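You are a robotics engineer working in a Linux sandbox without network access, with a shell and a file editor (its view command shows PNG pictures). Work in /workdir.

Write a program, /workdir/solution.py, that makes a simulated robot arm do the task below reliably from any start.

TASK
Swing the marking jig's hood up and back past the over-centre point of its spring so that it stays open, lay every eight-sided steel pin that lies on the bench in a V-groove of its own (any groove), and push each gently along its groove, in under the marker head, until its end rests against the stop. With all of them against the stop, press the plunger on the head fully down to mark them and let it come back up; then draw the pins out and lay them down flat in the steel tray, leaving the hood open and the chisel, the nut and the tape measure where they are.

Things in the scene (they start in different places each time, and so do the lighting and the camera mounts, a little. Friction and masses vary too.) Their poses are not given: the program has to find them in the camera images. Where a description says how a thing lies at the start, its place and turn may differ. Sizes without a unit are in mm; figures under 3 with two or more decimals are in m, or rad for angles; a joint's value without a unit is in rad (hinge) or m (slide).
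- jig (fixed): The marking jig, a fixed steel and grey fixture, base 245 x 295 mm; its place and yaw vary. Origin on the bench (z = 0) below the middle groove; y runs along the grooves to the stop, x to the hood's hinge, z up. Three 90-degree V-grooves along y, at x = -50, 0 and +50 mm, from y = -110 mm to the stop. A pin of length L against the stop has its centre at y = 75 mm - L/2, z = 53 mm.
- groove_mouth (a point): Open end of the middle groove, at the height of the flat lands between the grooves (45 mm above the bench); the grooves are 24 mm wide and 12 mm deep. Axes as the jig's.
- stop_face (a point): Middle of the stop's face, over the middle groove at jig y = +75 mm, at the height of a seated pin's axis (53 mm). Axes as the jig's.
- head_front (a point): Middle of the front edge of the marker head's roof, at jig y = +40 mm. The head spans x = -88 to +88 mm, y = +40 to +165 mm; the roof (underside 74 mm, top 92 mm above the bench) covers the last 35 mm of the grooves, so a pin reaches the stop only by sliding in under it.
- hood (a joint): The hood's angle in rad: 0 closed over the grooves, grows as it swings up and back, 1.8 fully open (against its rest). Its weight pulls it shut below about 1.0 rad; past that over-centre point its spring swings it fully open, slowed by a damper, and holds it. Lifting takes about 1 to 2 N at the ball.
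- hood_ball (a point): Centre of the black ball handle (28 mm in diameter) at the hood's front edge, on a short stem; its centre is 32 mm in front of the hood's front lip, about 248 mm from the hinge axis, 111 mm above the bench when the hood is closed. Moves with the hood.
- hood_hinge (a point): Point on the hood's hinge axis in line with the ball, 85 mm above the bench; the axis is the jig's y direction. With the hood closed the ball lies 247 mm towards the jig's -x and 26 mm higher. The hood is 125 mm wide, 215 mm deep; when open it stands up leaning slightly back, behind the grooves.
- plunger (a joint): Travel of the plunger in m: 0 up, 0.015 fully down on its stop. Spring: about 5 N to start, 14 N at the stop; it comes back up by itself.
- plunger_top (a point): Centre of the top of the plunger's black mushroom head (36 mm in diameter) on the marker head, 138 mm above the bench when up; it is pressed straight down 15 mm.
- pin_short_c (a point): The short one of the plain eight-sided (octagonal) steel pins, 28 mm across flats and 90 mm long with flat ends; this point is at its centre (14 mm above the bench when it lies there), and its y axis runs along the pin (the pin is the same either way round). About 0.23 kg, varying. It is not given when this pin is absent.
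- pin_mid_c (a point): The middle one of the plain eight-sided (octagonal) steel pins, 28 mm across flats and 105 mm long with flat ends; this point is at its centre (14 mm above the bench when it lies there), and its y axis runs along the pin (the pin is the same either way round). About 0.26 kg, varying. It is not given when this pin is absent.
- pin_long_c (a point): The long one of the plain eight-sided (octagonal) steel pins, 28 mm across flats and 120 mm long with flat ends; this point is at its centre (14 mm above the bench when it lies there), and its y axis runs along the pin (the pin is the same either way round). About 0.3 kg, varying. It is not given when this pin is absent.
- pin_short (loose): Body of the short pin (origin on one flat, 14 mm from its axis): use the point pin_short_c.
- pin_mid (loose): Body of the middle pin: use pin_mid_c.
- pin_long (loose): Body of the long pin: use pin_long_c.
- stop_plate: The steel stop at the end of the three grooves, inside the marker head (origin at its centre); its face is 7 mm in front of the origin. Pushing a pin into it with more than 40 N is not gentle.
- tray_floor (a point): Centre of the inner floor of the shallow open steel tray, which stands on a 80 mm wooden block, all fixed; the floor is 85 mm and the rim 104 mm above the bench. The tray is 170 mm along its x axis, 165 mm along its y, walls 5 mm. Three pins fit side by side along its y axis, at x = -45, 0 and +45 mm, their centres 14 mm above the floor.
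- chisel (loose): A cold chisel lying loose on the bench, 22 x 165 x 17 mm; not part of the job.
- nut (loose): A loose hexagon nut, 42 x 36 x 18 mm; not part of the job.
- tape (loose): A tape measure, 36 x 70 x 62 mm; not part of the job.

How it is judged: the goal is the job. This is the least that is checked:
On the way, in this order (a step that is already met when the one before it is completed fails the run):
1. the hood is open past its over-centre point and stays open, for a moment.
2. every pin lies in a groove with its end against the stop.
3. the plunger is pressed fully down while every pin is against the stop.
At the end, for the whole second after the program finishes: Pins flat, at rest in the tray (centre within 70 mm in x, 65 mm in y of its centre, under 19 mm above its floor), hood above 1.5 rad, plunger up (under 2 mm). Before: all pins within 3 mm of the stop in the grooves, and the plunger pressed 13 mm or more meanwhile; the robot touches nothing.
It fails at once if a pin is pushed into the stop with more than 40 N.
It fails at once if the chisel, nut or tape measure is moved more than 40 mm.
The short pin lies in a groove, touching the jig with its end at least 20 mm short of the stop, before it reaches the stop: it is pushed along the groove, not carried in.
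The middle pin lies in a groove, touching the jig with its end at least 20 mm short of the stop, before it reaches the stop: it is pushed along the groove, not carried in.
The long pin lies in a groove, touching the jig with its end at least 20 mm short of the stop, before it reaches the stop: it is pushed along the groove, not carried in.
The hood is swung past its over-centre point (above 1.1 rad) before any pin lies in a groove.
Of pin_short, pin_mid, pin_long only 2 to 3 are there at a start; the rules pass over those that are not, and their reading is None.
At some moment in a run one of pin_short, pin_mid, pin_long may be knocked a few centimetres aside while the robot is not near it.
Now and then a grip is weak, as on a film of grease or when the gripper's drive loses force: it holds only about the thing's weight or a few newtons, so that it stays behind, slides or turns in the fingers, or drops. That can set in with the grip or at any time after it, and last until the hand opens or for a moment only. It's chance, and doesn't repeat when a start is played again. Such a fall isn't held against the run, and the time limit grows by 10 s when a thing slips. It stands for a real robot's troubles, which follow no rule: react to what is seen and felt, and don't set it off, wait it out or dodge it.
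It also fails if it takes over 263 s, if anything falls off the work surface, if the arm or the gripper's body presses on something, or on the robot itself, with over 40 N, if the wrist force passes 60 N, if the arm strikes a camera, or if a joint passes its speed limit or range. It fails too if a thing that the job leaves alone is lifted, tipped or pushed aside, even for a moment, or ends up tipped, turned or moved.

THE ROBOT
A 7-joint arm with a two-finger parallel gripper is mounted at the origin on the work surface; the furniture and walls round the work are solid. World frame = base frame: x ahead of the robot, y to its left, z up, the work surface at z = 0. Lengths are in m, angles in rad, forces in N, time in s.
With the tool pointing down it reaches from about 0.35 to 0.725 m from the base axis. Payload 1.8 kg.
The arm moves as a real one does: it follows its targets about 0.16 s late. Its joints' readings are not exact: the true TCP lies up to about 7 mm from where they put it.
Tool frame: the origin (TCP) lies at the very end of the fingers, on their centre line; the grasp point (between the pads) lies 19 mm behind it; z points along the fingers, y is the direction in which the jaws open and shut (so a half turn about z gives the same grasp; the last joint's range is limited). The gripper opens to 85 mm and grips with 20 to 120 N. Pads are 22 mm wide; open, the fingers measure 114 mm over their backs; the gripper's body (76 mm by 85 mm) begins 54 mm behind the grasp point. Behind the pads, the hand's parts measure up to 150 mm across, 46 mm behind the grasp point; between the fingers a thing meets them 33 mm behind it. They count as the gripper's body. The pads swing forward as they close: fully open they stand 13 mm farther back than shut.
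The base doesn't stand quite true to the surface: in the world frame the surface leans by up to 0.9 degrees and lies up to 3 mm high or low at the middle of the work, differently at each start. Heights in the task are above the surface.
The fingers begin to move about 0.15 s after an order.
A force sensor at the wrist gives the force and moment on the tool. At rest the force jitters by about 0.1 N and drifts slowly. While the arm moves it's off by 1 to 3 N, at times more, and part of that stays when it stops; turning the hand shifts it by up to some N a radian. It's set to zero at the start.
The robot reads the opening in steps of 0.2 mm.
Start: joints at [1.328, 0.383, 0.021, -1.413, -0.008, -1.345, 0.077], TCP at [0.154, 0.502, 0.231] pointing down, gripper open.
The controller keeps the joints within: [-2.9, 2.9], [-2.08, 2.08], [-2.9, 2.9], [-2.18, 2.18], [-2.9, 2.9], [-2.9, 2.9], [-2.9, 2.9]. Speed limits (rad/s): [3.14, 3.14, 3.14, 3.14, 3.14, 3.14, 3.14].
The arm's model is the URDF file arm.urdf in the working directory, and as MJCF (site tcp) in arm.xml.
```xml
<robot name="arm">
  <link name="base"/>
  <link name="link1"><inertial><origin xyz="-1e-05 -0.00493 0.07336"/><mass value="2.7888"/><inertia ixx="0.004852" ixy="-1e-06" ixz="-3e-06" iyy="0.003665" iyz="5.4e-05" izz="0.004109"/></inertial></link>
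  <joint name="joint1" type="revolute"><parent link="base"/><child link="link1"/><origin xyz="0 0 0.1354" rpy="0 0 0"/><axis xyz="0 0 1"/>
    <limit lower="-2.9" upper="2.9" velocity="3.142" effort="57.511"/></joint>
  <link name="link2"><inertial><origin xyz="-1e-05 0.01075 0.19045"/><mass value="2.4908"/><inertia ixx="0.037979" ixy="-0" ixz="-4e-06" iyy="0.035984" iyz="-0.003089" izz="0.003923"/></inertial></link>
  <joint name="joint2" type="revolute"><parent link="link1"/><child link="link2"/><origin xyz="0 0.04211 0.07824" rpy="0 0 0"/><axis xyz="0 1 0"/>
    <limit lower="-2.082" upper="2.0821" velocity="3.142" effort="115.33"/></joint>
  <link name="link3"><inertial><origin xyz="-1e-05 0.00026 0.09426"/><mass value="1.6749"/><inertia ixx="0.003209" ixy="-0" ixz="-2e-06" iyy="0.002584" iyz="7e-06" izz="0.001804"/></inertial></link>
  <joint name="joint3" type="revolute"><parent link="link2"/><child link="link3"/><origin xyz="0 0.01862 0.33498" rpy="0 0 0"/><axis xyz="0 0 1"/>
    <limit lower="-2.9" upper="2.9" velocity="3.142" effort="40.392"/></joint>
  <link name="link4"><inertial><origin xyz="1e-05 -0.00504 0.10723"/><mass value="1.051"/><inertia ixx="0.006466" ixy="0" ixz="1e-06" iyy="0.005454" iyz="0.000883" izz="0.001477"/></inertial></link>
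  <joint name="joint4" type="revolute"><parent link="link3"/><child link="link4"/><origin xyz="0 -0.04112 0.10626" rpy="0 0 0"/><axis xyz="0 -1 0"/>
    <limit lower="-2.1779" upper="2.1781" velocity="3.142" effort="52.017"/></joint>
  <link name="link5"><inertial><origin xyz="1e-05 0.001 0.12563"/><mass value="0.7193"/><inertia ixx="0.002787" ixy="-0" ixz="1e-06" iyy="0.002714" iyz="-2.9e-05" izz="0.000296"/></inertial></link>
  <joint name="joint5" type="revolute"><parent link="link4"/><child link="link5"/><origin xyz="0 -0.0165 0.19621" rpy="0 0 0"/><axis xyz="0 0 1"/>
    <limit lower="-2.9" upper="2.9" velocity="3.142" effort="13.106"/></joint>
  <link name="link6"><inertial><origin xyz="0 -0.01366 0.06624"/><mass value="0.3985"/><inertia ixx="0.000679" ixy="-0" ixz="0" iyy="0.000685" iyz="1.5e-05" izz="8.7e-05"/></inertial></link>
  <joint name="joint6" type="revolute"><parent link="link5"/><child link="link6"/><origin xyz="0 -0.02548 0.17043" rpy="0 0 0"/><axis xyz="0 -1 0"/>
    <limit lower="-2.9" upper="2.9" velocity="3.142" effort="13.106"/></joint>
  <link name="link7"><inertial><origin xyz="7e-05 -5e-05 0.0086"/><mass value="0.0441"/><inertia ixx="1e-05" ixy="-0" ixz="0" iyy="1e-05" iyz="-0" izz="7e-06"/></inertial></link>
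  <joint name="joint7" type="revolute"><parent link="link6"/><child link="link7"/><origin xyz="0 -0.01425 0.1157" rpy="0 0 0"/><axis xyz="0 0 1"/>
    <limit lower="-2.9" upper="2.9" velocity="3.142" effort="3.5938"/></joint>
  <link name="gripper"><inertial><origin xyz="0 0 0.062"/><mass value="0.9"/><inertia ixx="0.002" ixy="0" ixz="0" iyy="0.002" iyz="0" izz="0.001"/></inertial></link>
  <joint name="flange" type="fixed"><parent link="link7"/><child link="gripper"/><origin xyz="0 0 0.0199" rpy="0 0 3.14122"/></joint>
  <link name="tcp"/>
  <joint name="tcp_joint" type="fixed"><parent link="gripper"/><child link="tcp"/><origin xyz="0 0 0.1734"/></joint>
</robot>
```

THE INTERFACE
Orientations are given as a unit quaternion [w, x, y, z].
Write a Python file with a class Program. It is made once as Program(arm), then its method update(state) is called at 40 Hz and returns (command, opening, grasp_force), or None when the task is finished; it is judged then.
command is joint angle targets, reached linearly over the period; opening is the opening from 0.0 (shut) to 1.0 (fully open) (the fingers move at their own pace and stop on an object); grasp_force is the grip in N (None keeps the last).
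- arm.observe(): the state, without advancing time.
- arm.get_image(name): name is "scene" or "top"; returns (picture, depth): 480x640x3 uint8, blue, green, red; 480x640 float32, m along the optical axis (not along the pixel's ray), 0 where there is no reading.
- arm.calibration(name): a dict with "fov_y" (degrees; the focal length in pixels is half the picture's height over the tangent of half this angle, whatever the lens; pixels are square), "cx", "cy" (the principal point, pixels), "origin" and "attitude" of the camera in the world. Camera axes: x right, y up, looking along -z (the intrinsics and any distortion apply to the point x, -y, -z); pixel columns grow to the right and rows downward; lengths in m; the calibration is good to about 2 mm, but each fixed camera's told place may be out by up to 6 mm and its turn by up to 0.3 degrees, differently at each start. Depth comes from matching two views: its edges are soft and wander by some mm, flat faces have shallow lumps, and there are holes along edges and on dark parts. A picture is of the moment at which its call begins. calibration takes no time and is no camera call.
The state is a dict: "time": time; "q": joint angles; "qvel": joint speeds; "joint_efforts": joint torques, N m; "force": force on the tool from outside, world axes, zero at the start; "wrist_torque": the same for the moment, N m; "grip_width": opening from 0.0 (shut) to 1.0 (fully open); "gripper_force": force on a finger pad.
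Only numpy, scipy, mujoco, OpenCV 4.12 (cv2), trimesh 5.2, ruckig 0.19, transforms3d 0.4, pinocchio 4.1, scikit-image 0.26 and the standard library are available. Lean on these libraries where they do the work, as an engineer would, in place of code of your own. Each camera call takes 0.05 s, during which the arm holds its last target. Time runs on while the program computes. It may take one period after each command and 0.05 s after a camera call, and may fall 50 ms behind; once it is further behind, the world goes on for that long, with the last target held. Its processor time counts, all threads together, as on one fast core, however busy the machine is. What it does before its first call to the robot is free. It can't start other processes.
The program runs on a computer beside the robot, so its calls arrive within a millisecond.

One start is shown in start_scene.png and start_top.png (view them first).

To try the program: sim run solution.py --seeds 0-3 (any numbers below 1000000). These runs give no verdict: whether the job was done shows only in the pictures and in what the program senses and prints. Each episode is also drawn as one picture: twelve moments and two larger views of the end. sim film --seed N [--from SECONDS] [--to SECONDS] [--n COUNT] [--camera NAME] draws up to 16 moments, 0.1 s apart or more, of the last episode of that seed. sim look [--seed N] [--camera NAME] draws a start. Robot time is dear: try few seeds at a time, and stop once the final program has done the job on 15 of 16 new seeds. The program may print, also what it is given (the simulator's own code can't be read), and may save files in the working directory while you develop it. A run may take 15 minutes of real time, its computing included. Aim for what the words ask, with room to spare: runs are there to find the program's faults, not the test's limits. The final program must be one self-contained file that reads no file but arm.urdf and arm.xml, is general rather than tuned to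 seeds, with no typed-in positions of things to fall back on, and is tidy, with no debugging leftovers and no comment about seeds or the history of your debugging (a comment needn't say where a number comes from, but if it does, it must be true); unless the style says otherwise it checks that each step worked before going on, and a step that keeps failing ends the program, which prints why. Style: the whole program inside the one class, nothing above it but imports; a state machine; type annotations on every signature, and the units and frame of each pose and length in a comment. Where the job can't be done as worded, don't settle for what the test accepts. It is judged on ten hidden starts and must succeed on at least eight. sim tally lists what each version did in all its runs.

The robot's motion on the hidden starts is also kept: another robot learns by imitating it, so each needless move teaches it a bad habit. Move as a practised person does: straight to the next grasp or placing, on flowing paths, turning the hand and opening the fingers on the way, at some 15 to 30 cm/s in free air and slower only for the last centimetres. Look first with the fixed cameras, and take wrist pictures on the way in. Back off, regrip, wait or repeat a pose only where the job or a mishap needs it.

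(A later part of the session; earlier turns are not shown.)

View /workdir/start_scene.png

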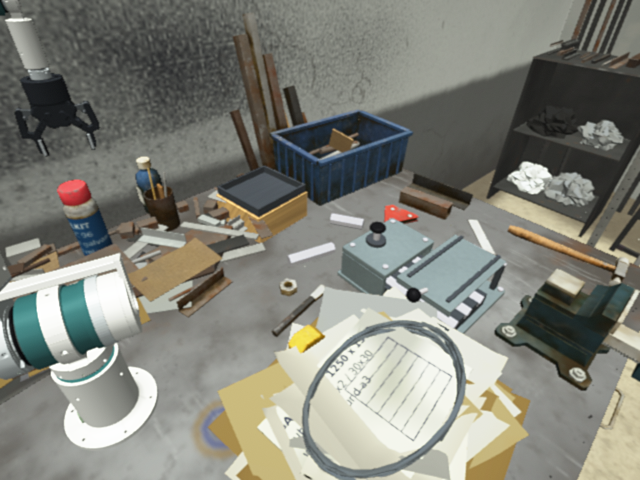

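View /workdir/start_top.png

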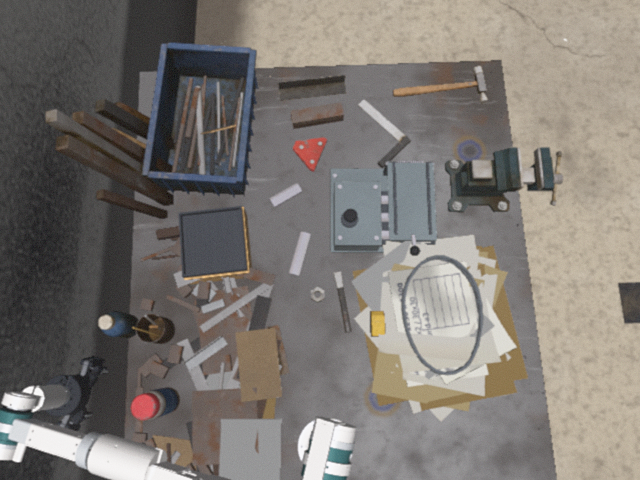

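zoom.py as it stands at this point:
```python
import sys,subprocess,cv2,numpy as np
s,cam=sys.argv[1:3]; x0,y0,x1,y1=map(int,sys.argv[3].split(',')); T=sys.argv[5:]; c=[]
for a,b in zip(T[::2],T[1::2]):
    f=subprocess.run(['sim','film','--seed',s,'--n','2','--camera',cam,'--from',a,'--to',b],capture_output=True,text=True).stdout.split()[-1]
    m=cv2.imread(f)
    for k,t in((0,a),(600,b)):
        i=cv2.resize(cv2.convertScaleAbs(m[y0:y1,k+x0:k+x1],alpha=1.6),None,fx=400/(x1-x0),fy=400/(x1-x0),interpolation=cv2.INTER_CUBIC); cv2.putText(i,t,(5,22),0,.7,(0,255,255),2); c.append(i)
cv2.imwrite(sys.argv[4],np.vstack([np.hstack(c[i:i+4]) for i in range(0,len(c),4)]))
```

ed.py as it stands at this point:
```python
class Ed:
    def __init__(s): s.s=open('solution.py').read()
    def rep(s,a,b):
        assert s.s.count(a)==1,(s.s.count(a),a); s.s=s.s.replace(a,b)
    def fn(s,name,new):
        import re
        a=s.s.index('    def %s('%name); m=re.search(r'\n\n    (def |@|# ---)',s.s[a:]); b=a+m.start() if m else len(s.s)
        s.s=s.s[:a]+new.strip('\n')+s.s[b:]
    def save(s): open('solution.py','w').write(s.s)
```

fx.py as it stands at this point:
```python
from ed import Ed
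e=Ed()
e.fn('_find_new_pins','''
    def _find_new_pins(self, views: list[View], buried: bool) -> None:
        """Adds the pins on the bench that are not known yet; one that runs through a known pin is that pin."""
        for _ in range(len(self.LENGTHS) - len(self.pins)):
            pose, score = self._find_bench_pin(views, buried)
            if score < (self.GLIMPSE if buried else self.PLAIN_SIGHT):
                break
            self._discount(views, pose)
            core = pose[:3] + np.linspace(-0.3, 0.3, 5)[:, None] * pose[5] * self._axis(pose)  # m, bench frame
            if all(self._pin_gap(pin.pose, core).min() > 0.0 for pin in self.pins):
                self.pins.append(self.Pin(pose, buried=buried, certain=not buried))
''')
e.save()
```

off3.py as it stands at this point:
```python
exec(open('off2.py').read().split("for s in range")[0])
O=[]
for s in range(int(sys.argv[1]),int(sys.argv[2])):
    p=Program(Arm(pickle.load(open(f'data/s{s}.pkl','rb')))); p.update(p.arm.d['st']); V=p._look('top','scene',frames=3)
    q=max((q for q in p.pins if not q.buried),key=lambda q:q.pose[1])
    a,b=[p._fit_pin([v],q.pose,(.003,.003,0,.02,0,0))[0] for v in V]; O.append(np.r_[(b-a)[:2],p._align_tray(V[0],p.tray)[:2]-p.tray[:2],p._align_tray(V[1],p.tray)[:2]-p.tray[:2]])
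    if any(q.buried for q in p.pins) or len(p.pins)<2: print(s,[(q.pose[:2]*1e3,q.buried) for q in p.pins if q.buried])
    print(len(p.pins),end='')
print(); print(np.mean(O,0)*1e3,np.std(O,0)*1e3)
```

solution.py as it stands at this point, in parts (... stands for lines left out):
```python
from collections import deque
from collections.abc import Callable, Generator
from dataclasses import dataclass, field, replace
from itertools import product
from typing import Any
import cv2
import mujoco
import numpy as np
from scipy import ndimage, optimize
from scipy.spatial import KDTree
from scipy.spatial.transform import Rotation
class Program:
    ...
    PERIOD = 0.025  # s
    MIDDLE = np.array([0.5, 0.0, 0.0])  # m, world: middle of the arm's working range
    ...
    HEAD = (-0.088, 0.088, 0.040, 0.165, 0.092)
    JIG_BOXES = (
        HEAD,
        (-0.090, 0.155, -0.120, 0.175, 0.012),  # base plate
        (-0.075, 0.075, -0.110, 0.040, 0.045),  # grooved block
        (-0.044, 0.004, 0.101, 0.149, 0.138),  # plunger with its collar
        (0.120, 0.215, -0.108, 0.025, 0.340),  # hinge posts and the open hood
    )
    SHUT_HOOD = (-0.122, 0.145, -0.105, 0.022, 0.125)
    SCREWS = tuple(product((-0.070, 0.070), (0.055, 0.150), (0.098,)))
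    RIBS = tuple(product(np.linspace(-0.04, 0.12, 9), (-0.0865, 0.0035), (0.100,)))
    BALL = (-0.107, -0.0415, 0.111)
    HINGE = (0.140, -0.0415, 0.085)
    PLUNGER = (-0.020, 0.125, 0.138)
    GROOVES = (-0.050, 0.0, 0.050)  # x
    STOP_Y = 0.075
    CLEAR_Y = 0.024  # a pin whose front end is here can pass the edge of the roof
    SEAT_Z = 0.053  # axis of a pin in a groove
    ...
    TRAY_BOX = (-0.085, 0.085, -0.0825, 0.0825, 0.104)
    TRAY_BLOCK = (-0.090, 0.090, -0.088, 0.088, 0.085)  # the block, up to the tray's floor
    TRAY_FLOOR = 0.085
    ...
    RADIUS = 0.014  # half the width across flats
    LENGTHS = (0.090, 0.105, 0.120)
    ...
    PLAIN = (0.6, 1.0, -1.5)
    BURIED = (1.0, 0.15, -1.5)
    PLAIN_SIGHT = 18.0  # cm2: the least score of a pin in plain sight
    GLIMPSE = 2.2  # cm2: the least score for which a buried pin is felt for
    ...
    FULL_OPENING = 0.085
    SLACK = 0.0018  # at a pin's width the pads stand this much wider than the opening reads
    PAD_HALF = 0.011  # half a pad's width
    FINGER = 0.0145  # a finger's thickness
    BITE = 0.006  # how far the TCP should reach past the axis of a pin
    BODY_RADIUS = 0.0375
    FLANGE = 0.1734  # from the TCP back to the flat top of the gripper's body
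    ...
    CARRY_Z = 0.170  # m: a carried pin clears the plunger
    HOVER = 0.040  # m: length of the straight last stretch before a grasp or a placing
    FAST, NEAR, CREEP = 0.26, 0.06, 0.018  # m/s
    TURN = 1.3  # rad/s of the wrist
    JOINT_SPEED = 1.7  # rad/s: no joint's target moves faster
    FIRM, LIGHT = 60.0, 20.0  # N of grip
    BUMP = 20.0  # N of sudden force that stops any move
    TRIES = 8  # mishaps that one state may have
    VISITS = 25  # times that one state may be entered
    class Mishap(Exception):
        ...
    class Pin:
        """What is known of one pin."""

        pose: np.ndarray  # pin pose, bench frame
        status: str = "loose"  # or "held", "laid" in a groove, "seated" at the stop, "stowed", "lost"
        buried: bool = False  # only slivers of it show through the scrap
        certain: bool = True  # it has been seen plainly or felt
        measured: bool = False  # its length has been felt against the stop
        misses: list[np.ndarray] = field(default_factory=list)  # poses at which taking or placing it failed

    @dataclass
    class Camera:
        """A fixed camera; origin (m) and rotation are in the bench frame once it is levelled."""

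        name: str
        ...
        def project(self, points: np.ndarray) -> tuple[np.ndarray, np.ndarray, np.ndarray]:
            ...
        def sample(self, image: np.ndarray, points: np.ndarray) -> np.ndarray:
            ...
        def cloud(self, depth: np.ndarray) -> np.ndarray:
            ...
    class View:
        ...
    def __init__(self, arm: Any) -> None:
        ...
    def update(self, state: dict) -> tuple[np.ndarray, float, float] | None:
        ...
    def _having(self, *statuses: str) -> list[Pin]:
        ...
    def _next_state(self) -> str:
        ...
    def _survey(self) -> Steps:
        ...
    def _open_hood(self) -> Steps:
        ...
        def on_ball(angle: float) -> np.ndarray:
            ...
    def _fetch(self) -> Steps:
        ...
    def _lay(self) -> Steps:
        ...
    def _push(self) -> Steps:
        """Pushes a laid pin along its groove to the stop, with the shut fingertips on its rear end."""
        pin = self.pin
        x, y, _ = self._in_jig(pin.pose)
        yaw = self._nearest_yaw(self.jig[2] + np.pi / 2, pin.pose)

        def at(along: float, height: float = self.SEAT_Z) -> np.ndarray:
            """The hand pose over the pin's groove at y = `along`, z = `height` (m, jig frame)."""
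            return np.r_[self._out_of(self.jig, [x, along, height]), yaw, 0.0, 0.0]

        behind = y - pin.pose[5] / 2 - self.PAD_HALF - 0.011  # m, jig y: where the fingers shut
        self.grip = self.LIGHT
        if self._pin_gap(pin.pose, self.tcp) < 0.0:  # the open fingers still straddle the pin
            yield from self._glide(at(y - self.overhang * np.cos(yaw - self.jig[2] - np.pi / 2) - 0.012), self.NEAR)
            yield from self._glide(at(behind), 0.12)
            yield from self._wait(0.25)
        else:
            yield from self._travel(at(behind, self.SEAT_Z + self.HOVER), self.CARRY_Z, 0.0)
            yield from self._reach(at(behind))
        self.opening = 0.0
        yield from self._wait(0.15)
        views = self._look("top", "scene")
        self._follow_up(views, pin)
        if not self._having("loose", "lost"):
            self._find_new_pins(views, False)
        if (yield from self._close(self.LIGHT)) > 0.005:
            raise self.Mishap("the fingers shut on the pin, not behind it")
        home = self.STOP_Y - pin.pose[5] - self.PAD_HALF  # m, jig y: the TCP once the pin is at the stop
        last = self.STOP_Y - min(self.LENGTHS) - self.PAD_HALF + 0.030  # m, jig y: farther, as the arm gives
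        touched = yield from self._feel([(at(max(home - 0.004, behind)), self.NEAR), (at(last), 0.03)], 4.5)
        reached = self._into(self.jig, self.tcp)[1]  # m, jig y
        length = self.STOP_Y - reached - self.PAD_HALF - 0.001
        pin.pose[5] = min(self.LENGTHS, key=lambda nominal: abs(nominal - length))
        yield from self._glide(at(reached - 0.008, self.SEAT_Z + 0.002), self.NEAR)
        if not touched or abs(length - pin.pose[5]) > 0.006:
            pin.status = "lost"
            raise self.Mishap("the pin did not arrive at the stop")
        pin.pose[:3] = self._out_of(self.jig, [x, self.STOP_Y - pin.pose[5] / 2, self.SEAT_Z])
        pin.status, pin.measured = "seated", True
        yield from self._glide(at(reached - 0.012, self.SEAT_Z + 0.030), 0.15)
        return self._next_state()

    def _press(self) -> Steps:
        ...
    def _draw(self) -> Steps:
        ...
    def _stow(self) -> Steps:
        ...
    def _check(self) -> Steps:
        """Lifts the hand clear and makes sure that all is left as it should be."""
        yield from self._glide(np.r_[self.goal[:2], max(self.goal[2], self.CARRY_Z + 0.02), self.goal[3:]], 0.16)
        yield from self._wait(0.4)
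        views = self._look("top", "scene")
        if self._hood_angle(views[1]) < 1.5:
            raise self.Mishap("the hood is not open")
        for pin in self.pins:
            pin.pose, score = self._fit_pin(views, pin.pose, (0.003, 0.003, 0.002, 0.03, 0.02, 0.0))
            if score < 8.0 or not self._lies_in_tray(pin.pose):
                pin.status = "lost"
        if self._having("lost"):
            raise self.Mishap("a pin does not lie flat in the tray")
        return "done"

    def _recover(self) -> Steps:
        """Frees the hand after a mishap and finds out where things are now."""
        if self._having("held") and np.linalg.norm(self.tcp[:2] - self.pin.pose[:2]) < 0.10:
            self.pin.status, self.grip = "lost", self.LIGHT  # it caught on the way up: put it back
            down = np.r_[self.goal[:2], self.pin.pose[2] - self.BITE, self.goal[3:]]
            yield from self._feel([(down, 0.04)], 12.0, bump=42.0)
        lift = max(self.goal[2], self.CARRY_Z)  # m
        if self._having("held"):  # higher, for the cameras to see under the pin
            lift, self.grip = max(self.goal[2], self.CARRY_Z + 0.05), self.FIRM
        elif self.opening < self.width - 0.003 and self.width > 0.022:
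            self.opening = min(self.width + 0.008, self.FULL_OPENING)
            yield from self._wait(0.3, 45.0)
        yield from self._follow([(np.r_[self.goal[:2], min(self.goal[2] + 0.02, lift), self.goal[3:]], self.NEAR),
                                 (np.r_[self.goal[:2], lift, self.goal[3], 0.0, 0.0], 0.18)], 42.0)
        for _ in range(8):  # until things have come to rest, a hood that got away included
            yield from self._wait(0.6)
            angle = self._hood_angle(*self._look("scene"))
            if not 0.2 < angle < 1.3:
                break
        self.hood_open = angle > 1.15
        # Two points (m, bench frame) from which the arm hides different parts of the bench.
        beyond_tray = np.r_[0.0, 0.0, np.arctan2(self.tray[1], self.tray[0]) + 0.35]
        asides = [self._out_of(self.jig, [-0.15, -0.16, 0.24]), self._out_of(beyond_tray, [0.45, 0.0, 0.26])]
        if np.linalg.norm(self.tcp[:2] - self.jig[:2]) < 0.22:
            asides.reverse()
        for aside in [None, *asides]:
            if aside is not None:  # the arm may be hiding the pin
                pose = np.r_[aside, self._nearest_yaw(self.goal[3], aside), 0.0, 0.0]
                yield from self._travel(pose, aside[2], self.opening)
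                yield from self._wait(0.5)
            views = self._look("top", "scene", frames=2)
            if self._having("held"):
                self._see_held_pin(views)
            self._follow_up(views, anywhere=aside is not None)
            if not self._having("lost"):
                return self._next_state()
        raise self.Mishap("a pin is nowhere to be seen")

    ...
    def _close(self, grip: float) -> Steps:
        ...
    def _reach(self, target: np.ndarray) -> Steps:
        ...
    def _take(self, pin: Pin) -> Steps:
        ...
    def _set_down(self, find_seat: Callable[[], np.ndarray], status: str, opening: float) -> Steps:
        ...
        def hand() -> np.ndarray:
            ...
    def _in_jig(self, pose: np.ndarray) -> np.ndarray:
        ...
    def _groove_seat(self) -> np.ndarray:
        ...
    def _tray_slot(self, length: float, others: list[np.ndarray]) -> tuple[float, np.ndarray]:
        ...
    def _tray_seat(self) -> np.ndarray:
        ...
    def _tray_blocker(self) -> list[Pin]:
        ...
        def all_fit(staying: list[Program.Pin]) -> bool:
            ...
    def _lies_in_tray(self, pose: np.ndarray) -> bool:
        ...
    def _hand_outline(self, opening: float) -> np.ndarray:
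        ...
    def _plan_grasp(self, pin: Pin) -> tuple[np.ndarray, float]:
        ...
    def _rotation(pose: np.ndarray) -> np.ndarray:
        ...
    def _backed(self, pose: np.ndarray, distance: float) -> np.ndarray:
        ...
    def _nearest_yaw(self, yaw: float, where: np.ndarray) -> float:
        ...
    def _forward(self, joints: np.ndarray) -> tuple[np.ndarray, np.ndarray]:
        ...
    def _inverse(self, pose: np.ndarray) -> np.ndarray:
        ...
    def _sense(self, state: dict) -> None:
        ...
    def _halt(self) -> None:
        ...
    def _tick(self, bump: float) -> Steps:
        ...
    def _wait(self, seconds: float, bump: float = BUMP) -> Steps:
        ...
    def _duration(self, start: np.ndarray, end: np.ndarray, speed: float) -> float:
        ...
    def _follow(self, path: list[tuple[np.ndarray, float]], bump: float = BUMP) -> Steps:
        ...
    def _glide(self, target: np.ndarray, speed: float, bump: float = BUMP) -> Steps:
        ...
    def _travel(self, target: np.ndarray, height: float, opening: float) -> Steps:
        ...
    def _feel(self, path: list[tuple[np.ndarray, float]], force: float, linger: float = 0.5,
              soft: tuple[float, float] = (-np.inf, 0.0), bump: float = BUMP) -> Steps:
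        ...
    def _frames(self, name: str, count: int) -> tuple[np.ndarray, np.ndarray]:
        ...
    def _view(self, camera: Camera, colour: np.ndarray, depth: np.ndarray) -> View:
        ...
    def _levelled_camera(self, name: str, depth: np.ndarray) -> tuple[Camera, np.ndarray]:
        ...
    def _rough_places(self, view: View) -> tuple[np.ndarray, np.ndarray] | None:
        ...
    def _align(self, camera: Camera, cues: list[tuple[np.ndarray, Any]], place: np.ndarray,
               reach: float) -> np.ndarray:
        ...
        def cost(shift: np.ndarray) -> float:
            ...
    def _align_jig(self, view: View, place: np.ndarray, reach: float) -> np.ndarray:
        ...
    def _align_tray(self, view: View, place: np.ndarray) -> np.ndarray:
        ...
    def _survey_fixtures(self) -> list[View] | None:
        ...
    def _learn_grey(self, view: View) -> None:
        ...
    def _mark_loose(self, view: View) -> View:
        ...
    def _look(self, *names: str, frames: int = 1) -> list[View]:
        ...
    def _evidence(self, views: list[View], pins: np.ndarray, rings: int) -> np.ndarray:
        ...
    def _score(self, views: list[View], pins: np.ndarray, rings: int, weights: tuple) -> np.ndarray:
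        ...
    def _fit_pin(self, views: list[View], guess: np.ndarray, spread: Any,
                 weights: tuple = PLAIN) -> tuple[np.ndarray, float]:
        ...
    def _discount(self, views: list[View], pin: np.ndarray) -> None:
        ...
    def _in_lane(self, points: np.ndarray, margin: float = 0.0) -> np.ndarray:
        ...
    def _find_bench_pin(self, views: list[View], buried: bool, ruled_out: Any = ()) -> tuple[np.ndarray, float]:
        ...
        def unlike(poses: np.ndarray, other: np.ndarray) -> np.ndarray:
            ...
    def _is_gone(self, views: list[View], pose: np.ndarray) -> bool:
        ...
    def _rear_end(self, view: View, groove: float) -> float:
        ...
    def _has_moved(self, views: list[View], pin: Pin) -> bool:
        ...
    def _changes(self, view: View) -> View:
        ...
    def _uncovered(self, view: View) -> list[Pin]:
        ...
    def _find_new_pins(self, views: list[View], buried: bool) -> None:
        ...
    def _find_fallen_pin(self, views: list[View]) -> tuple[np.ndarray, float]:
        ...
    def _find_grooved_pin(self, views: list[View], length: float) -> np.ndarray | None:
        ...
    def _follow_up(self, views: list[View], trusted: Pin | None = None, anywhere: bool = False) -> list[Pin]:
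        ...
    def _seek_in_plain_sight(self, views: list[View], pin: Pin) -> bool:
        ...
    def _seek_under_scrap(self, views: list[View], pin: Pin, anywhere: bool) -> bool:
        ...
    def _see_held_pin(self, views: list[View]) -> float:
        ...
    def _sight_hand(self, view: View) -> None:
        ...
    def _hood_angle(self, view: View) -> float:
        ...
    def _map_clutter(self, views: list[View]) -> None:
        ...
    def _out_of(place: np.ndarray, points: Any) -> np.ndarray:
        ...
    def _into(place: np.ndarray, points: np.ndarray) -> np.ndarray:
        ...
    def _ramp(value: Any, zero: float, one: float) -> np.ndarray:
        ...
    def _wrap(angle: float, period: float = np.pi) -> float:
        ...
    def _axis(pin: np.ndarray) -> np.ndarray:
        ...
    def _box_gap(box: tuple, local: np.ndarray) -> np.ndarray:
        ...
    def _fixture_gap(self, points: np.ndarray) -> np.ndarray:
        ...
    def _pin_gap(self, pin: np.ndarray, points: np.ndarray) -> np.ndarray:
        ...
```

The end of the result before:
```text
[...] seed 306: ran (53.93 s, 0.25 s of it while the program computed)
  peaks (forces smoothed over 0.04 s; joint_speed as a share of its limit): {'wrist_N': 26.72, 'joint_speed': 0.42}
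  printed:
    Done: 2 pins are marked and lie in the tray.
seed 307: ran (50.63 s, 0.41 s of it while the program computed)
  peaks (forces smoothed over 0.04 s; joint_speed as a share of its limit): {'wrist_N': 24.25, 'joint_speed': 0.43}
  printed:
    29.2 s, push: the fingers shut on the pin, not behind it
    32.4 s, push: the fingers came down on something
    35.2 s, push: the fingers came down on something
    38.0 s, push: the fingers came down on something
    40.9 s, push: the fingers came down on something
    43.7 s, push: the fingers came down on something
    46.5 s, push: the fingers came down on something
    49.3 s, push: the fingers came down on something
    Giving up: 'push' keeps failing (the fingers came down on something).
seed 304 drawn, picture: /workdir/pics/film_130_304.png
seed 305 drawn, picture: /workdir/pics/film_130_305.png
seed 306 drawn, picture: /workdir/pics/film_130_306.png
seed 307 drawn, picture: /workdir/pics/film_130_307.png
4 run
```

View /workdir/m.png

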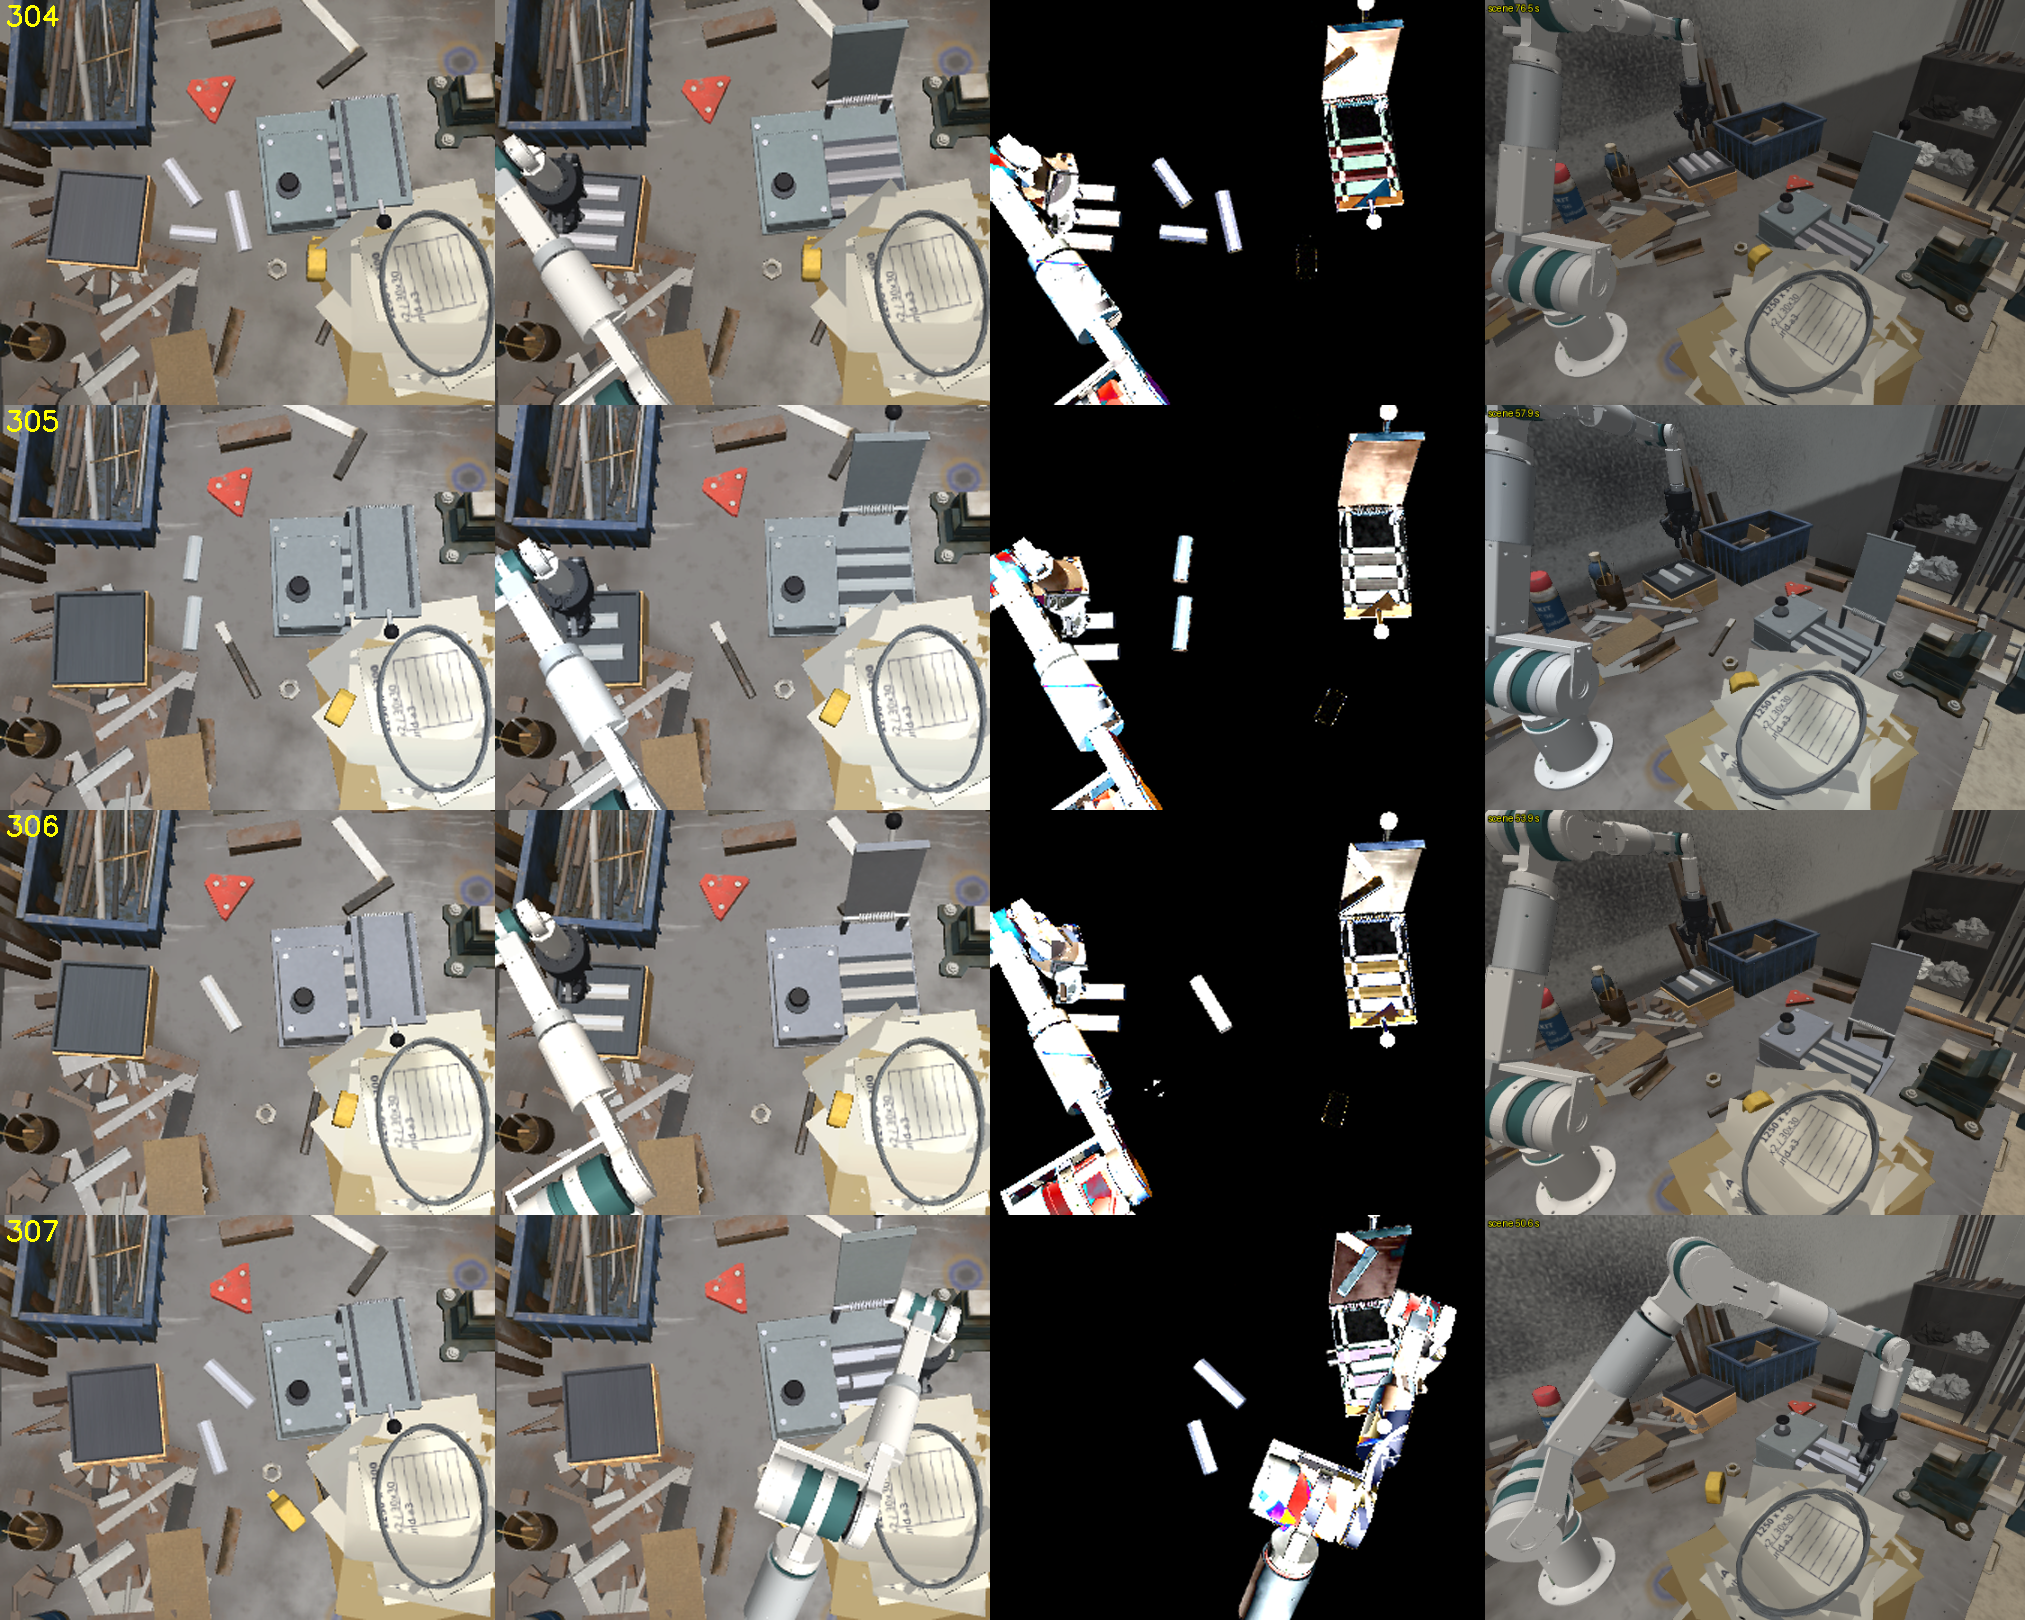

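```bash
cd /workdir && python zoom.py 307 scene 350,200,480,310 m0.png 26.2 26.8 27.3 27.6 27.9 28.2 28.5 28.8 29.2 30.4 32 32.4;  python zoom.py 304 scene 340,190,470,300 m1.png 26.3 26.8 27.1 27.4 27.7 28 28.6 29.9; python -c "
import cv2,numpy as np;cv2.imwrite('m.png',np.vstack([cv2.imread('m0.png'),cv2.imread('m1.png')]))"
```

View /workdir/m.png

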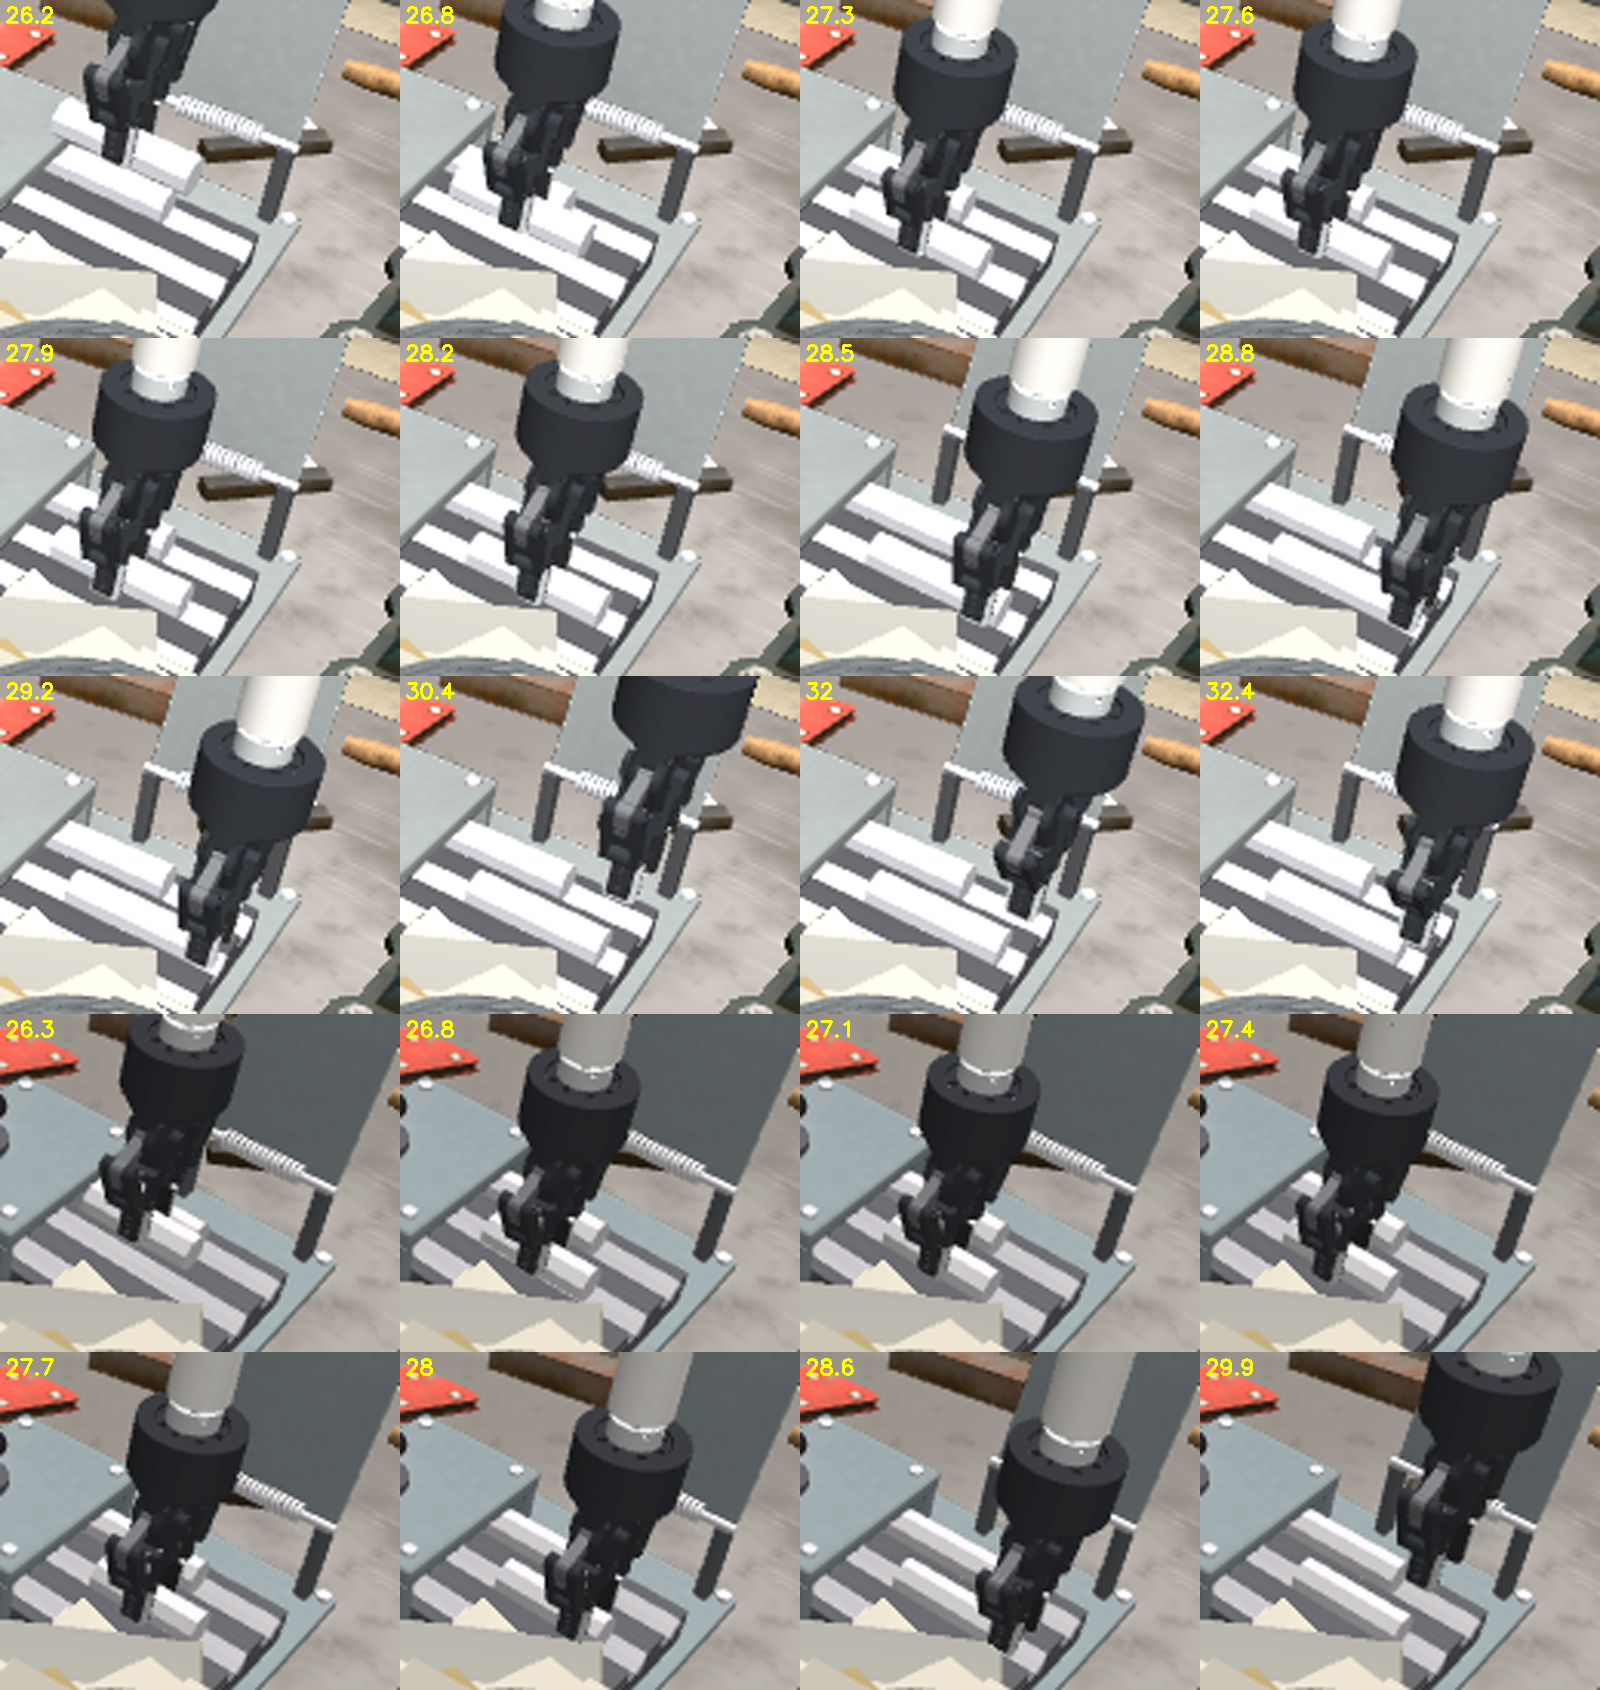

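```bash
cd /workdir && cp solution.py sol_v11.py && cat > fx.py <<'EOF'
from ed import Ed
e=Ed()
a=e.s.index("        behind = y - pin.pose[5] / 2 - self.PAD_HALF - 0.011"); b=e.s.index("        home = self.STOP_Y")
e.s=e.s[:a]+'''        spare = 0.011 + 0.005 * min(len(pin.misses), 3)  # m: from the fingers to the pin's rear end
        behind = y - pin.pose[5] / 2 - self.PAD_HALF - spare  # m, jig y: where the fingers come down
        above = at(behind, self.SEAT_Z + 0.028)
        self.grip = self.LIGHT
        if self._pin_gap(pin.pose, self.tcp) < 0.0:  # the fingers straddle it: lift first, or they would drag it
            for _ in self._follow([(np.r_[self.goal[:2], above[2], self.goal[3:]], 0.10), (above, 0.14)]):
                if self.tcp[2] > self.SEAT_Z + 0.008:
                    self.opening = 0.0
                yield
        else:
            yield from self._travel(above, self.CARRY_Z, 0.0)
        self._follow_up(views := self._look("top", "scene"), pin)
        if not self._having("loose", "lost"):
            self._find_new_pins(views, False)
        pin.status = "lost"  # until it is at the stop
        pin.misses.append(pin.pose.copy())
        self.opening = 0.0
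        yield from self._reach(at(behind))
'''+e.s[b:]
e.rep('''        self._follow_up(views := self._look("top", "scene"), pin)
''','''        views = self._look("top", "scene")
        self._follow_up(views, pin)
''')
e.rep('''        if not touched or abs(length - pin.pose[5]) > 0.006:
            pin.status = "lost"
''','''        if not touched or abs(length - pin.pose[5]) > 0.006:
''')
e.rep('''pin.status, pin.measured = "seated", True''','''pin.status, pin.measured, pin.misses = "seated", True, []''')
e.rep("# poses at which taking or placing it failed","# poses at which handling it failed")
e.save()
EOF
python fx.py; awk 'length>120' solution.py; sed -n '/def _push/,/def _press/p' solution.py
cat > t4.py <<'EOF'
import pickle,numpy as np
from solution import Program
from scipy.spatial import KDTree
np.set_printoptions(precision=0,suppress=True)
class Arm:
    def __init__(s,d): s.d=d; s.k=0
    def get_image(s,c): s.k+=1; return s.d[c][s.k%4]
    def calibration(s,c): return s.d[c+'_cal']
    def observe(s): return s.d['st']
for s in (79,31,17,46):
    p=Program(Arm(pickle.load(open(f'data/s{s}.pkl','rb')))); p.update(p.arm.d['st'])
    T=p._look('top',frames=3)[0]; P=T.points[(T.depth>0)&(T.points[...,2]>.055)]; P=P[p._into(p.jig,P)[:,1]<-.125]
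    for x in (.05,0):
        g=np.r_[p._out_of(p.jig,[x,-.118,.053]),p.jig[2]+np.pi/2,0,0]; H=g[:3]+p._hand_outline(.0)@p._rotation(g).T
        d,i=KDTree(P).query(H); k=d.argmin(); print(s,x,round(d[k]*1e3),p._into(p.jig,H[k])*1e3,p._into(p.jig,P[i[k]])*1e3)
EOF
OMP_NUM_THREADS=1 python t4.py
```

```text
    def _push(self) -> Steps:
        """Pushes a laid pin along its groove to the stop, with the shut fingertips on its rear end."""
        pin = self.pin
        x, y, _ = self._in_jig(pin.pose)
        yaw = self._nearest_yaw(self.jig[2] + np.pi / 2, pin.pose)

        def at(along: float, height: float = self.SEAT_Z) -> np.ndarray:
            """The hand pose over the pin's groove at y = `along`, z = `height` (m, jig frame)."""
            return np.r_[self._out_of(self.jig, [x, along, height]), yaw, 0.0, 0.0]

        spare = 0.011 + 0.005 * min(len(pin.misses), 3)  # m: from the fingers to the pin's rear end
        behind = y - pin.pose[5] / 2 - self.PAD_HALF - spare  # m, jig y: where the fingers come down
        above = at(behind, self.SEAT_Z + 0.028)
        self.grip = self.LIGHT
        if self._pin_gap(pin.pose, self.tcp) < 0.0:  # the fingers straddle it: lift first, or they would drag it
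            for _ in self._follow([(np.r_[self.goal[:2], above[2], self.goal[3:]], 0.10), (above, 0.14)]):
                if self.tcp[2] > self.SEAT_Z + 0.008:
                    self.opening = 0.0
                yield
        else:
            yield from self._travel(above, self.CARRY_Z, 0.0)
        views = self._look("top", "scene")
        self._follow_up(views, pin)
        if not self._having("loose", "lost"):
            self._find_new_pins(views, False)
        pin.status = "lost"  # until it is at the stop
        pin.misses.append(pin.pose.copy())
        self.opening = 0.0
        yield from self._reach(at(behind))
        home = self.STOP_Y - pin.pose[5] - self.PAD_HALF  # m, jig y: the TCP once the pin is at the stop
        last = self.STOP_Y - min(self.LENGTHS) - self.PAD_HALF + 0.030  # m, jig y: farther, as the arm gives
        touched = yield from self._feel([(at(max(home - 0.004, behind)), self.NEAR), (at(last), 0.03)], 4.5)
        reached = self._into(self.jig, self.tcp)[1]  # m, jig y
        length = self.STOP_Y - reached - self.PAD_HALF - 0.001
        pin.pose[5] = min(self.LENGTHS, key=lambda nominal: abs(nominal - length))
        yield from self._glide(at(reached - 0.008, self.SEAT_Z + 0.002), self.NEAR)
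        if not touched or abs(length - pin.pose[5]) > 0.006:
            raise self.Mishap("the pin did not arrive at the stop")
        pin.pose[:3] = self._out_of(self.jig, [x, self.STOP_Y - pin.pose[5] / 2, self.SEAT_Z])
        pin.status, pin.measured, pin.misses = "seated", True, []
        yield from self._glide(at(reached - 0.012, self.SEAT_Z + 0.030), 0.15)
        return self._next_state()

    def _press(self) -> Steps:
79 0.05 10 [  93. -156.  126.] [  95. -159.  117.]
79 0 46 [  58. -138.  135.] [  95. -159.  117.]
31 0.05 17 [  93. -156.  126.] [  95. -173.  126.]
31 0 41 [  43. -156.  126.] [  77. -172.  109.]
17 0.05 20 [  93. -156.  126.] [  96. -176.  126.]
17 0 46 [  43. -156.  126.] [  82. -175.  111.]
46 0.05 21 [  93. -156.  126.] [  88. -177.  125.]
46 0 31 [  43. -156.  126.] [  65. -175.  115.]
```

```bash
cd /workdir && cat > fx.py <<'EOF'
from ed import Ed
e=Ed()
a=e.s.index('''        views = self._look("top", "scene")
        self._follow_up(views, pin)'''); b=e.s.index("        home = self.STOP_Y")
e.s=e.s[:a]+'''        self.opening = 0.0
        yield from self._reach(at(behind))
        views = self._look("top", "scene")
        self._follow_up(views, pin)
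        if not self._having("loose", "lost"):
            self._find_new_pins(views, False)
'''+e.s[b:]
e.rep('''        self.grip = self.LIGHT
        if self._pin_gap(pin.pose, self.tcp) < 0.0:''','''        self.grip = self.LIGHT
        pin.misses.append(pin.pose.copy())  # until it is at the stop
        if self._pin_gap(pin.pose, self.tcp) < 0.0:''')
e.rep('''        """Frees the hand after a mishap and finds out where things are now."""
''','''        """Frees the hand after a mishap and finds out where things are now."""
        for pin in self._having("laid"):  # it may have slid along its groove
            pin.status = "lost"
''')
e.save()
EOF
python fx.py; cp dev.py hid.py && cat >> hid.py <<'EOF'

Dev=Program
class Program(Dev):
    a=True
    def _push(s):
        if s.a and s._having('seated') and len(s.pins)==3:
            s.a=False; s.pin.pose[:2]+=.018*np.array([-np.sin(s.jig[2]),np.cos(s.jig[2])]); print('   FORCED offset')
        return (yield from super()._push())
    def _reach(s,t):
        yield from super()._reach(t)
        if s.state=='push':
            v=s._look('scene')[0]; print('   rear',np.array([s._rear_end(v,g) for g in s.GROOVES])*1e3,'tcp',s._into(s.jig,s.tcp)*1e3,'w %.1f'%(s.width*1e3))
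    def _press(s):
        r=yield from super()._press()
        v=s._look('scene')[0]; print('   rear',np.array([s._rear_end(v,g) for g in s.GROOVES])*1e3)
        return r
EOF
sim run hid.py --seeds 304,307 | grep -v "held over\|grasp\|sight"
```

```text
seed 304: ran (77.12 s, 0.52 s of it while the program computed)
  peaks (forces smoothed over 0.04 s; joint_speed as a share of its limit): {'wrist_N': 25.68, 'joint_speed': 0.46}
  printed:
    0.0 survey loose120 loose107 loose92
    0.8 open hood loose120 loose107 loose92
    8.6 fetch loose120 loose107 loose92
    12.5 lay held120 loose107 loose92
       felt [ 51.8 -37.6  51.5] F [1.5 0.1 2.5]
    16.0 push laid118 loose107 loose92
       rear [  inf   inf -91.9] tcp [  50.9 -116.5   57.3] w 1.8
       felt [ 47.8 -56.1  55.3] F [ 2.9 -5.8 -0.4]
    19.9 fetch seated120 loose107 loose92
    24.3 lay seated120 loose107 held92
       felt [  2.  -23.5  47.2] F [1.9 0.6 5.8]
       FORCED offset
    27.9 push seated120 loose107 laid90
       felt [  3.1 -69.3  66.7] F [ 0.7  0.9 10.4]
    29.3 s, push: the fingers came down on something
    29.3 recover seated120 loose107 lost90
       grooved [ -0.  -19.1  53. ]
    30.7 push seated120 loose107 laid90
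       rear [  inf -66.8 -44.4] tcp [  0.  -91.9  56.8] w 1.8
       felt [ -2.5 -26.3  55.1] F [ 3.1 -5.9  0.2]
    34.6 fetch seated120 loose107 seated90
    38.8 lay seated120 held107 seated90
       felt [-47.9 -28.6  51.1] F [2.2 0.4 3.7]
    42.3 push seated120 laid102 seated90
       rear [-88.6 -13.1 -22.3] tcp [-48.4 -99.   57.1] w 1.8
       felt [-52.3 -40.7  55.1] F [ 3.5 -6.   0.2]
    46.1 press seated120 seated105 seated90
       felt [-19.8 124.5 122.8] F [-4.3  2.  23.2]
       rear [-28.8 -14.3 -43.8]
    49.2 draw seated120 seated105 seated90
    52.6 stow seated120 held105 seated90
       felt [45.6  5.4 94.1] F [-0.3  0.   3.8]
    56.8 draw seated120 stowed105 seated90
    61.6 stow seated120 stowed105 held90
       felt [-46.4  13.1  93.4] F [-0.1 -0.5  5. ]
    65.8 draw seated120 stowed105 stowed90
    70.6 stow held120 stowed105 stowed90
       felt [-0.6  2.  94.5] F [ 0.1 -0.2  3.3]
    74.9 check stowed120 stowed105 stowed90
    Done: 3 pins are marked and lie in the tray.
    75.7 done stowed120 stowed105 stowed90
       end [ 3.6  1.  99. ] 0.8 -0.7
       end [49.9  4.3 98.3] -1.1 -0.5
       end [-43.3   1.7  98.8] 0.9 0.4
    /workdir/data/log_56575.pkl
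seed 307: ran (53.48 s, 0.33 s of it while the program computed)
  peaks (forces smoothed over 0.04 s; joint_speed as a share of its limit): {'wrist_N': 26.81, 'joint_speed': 0.43}
  printed:
    0.0 survey loose104 loose120
    0.7 open hood loose104 loose120
    8.6 fetch loose104 loose120
    12.7 lay loose104 held120
       felt [ 51.9 -36.7  47.8] F [0.9 0.5 2.7]
    16.0 push loose104 laid119
       rear [  inf   inf -90.9] tcp [  50.5 -117.6   57.4] w 1.8
       felt [ 49.  -57.3  54.3] F [ 1.7 -4.9 -0.6]
    19.7 fetch loose104 seated120
    24.3 lay held104 seated120
       felt [  2.  -31.8  47.8] F [1.5 0.4 4.6]
    28.0 push laid107 seated120
       rear [  inf -80.8 -44.2] tcp [   1.2 -104.9   57.3] w 1.8
       felt [ -1.1 -42.5  54.5] F [ 2.7 -4.7 -0.3]
    31.8 press seated105 seated120
       felt [-19.7 124.5 123.5] F [-7.3  2.3 24.1]
       rear [  inf -28.7 -44.7]
    34.9 draw seated105 seated120
    38.2 stow held105 seated120
       felt [30.1 -8.9 94. ] F [-0.8  0.6  4.6]
    42.4 draw stowed105 seated120
    47.1 stow stowed105 held120
       felt [-29.7  -1.2  94.7] F [-1.3  0.1  1.8]
    51.3 check stowed105 stowed120
    Done: 2 pins are marked and lie in the tray.
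    52.1 done stowed105 stowed120
       end [25.8 -7.9 98.7] 0.1 -0.7
       end [-32.4  -1.9  99.7] 0.0 1.1
    /workdir/data/log_57263.pkl
seed 304 drawn, picture: /workdir/pics/film_132_304.png
seed 307 drawn, picture: /workdir/pics/film_132_307.png
2 run
```

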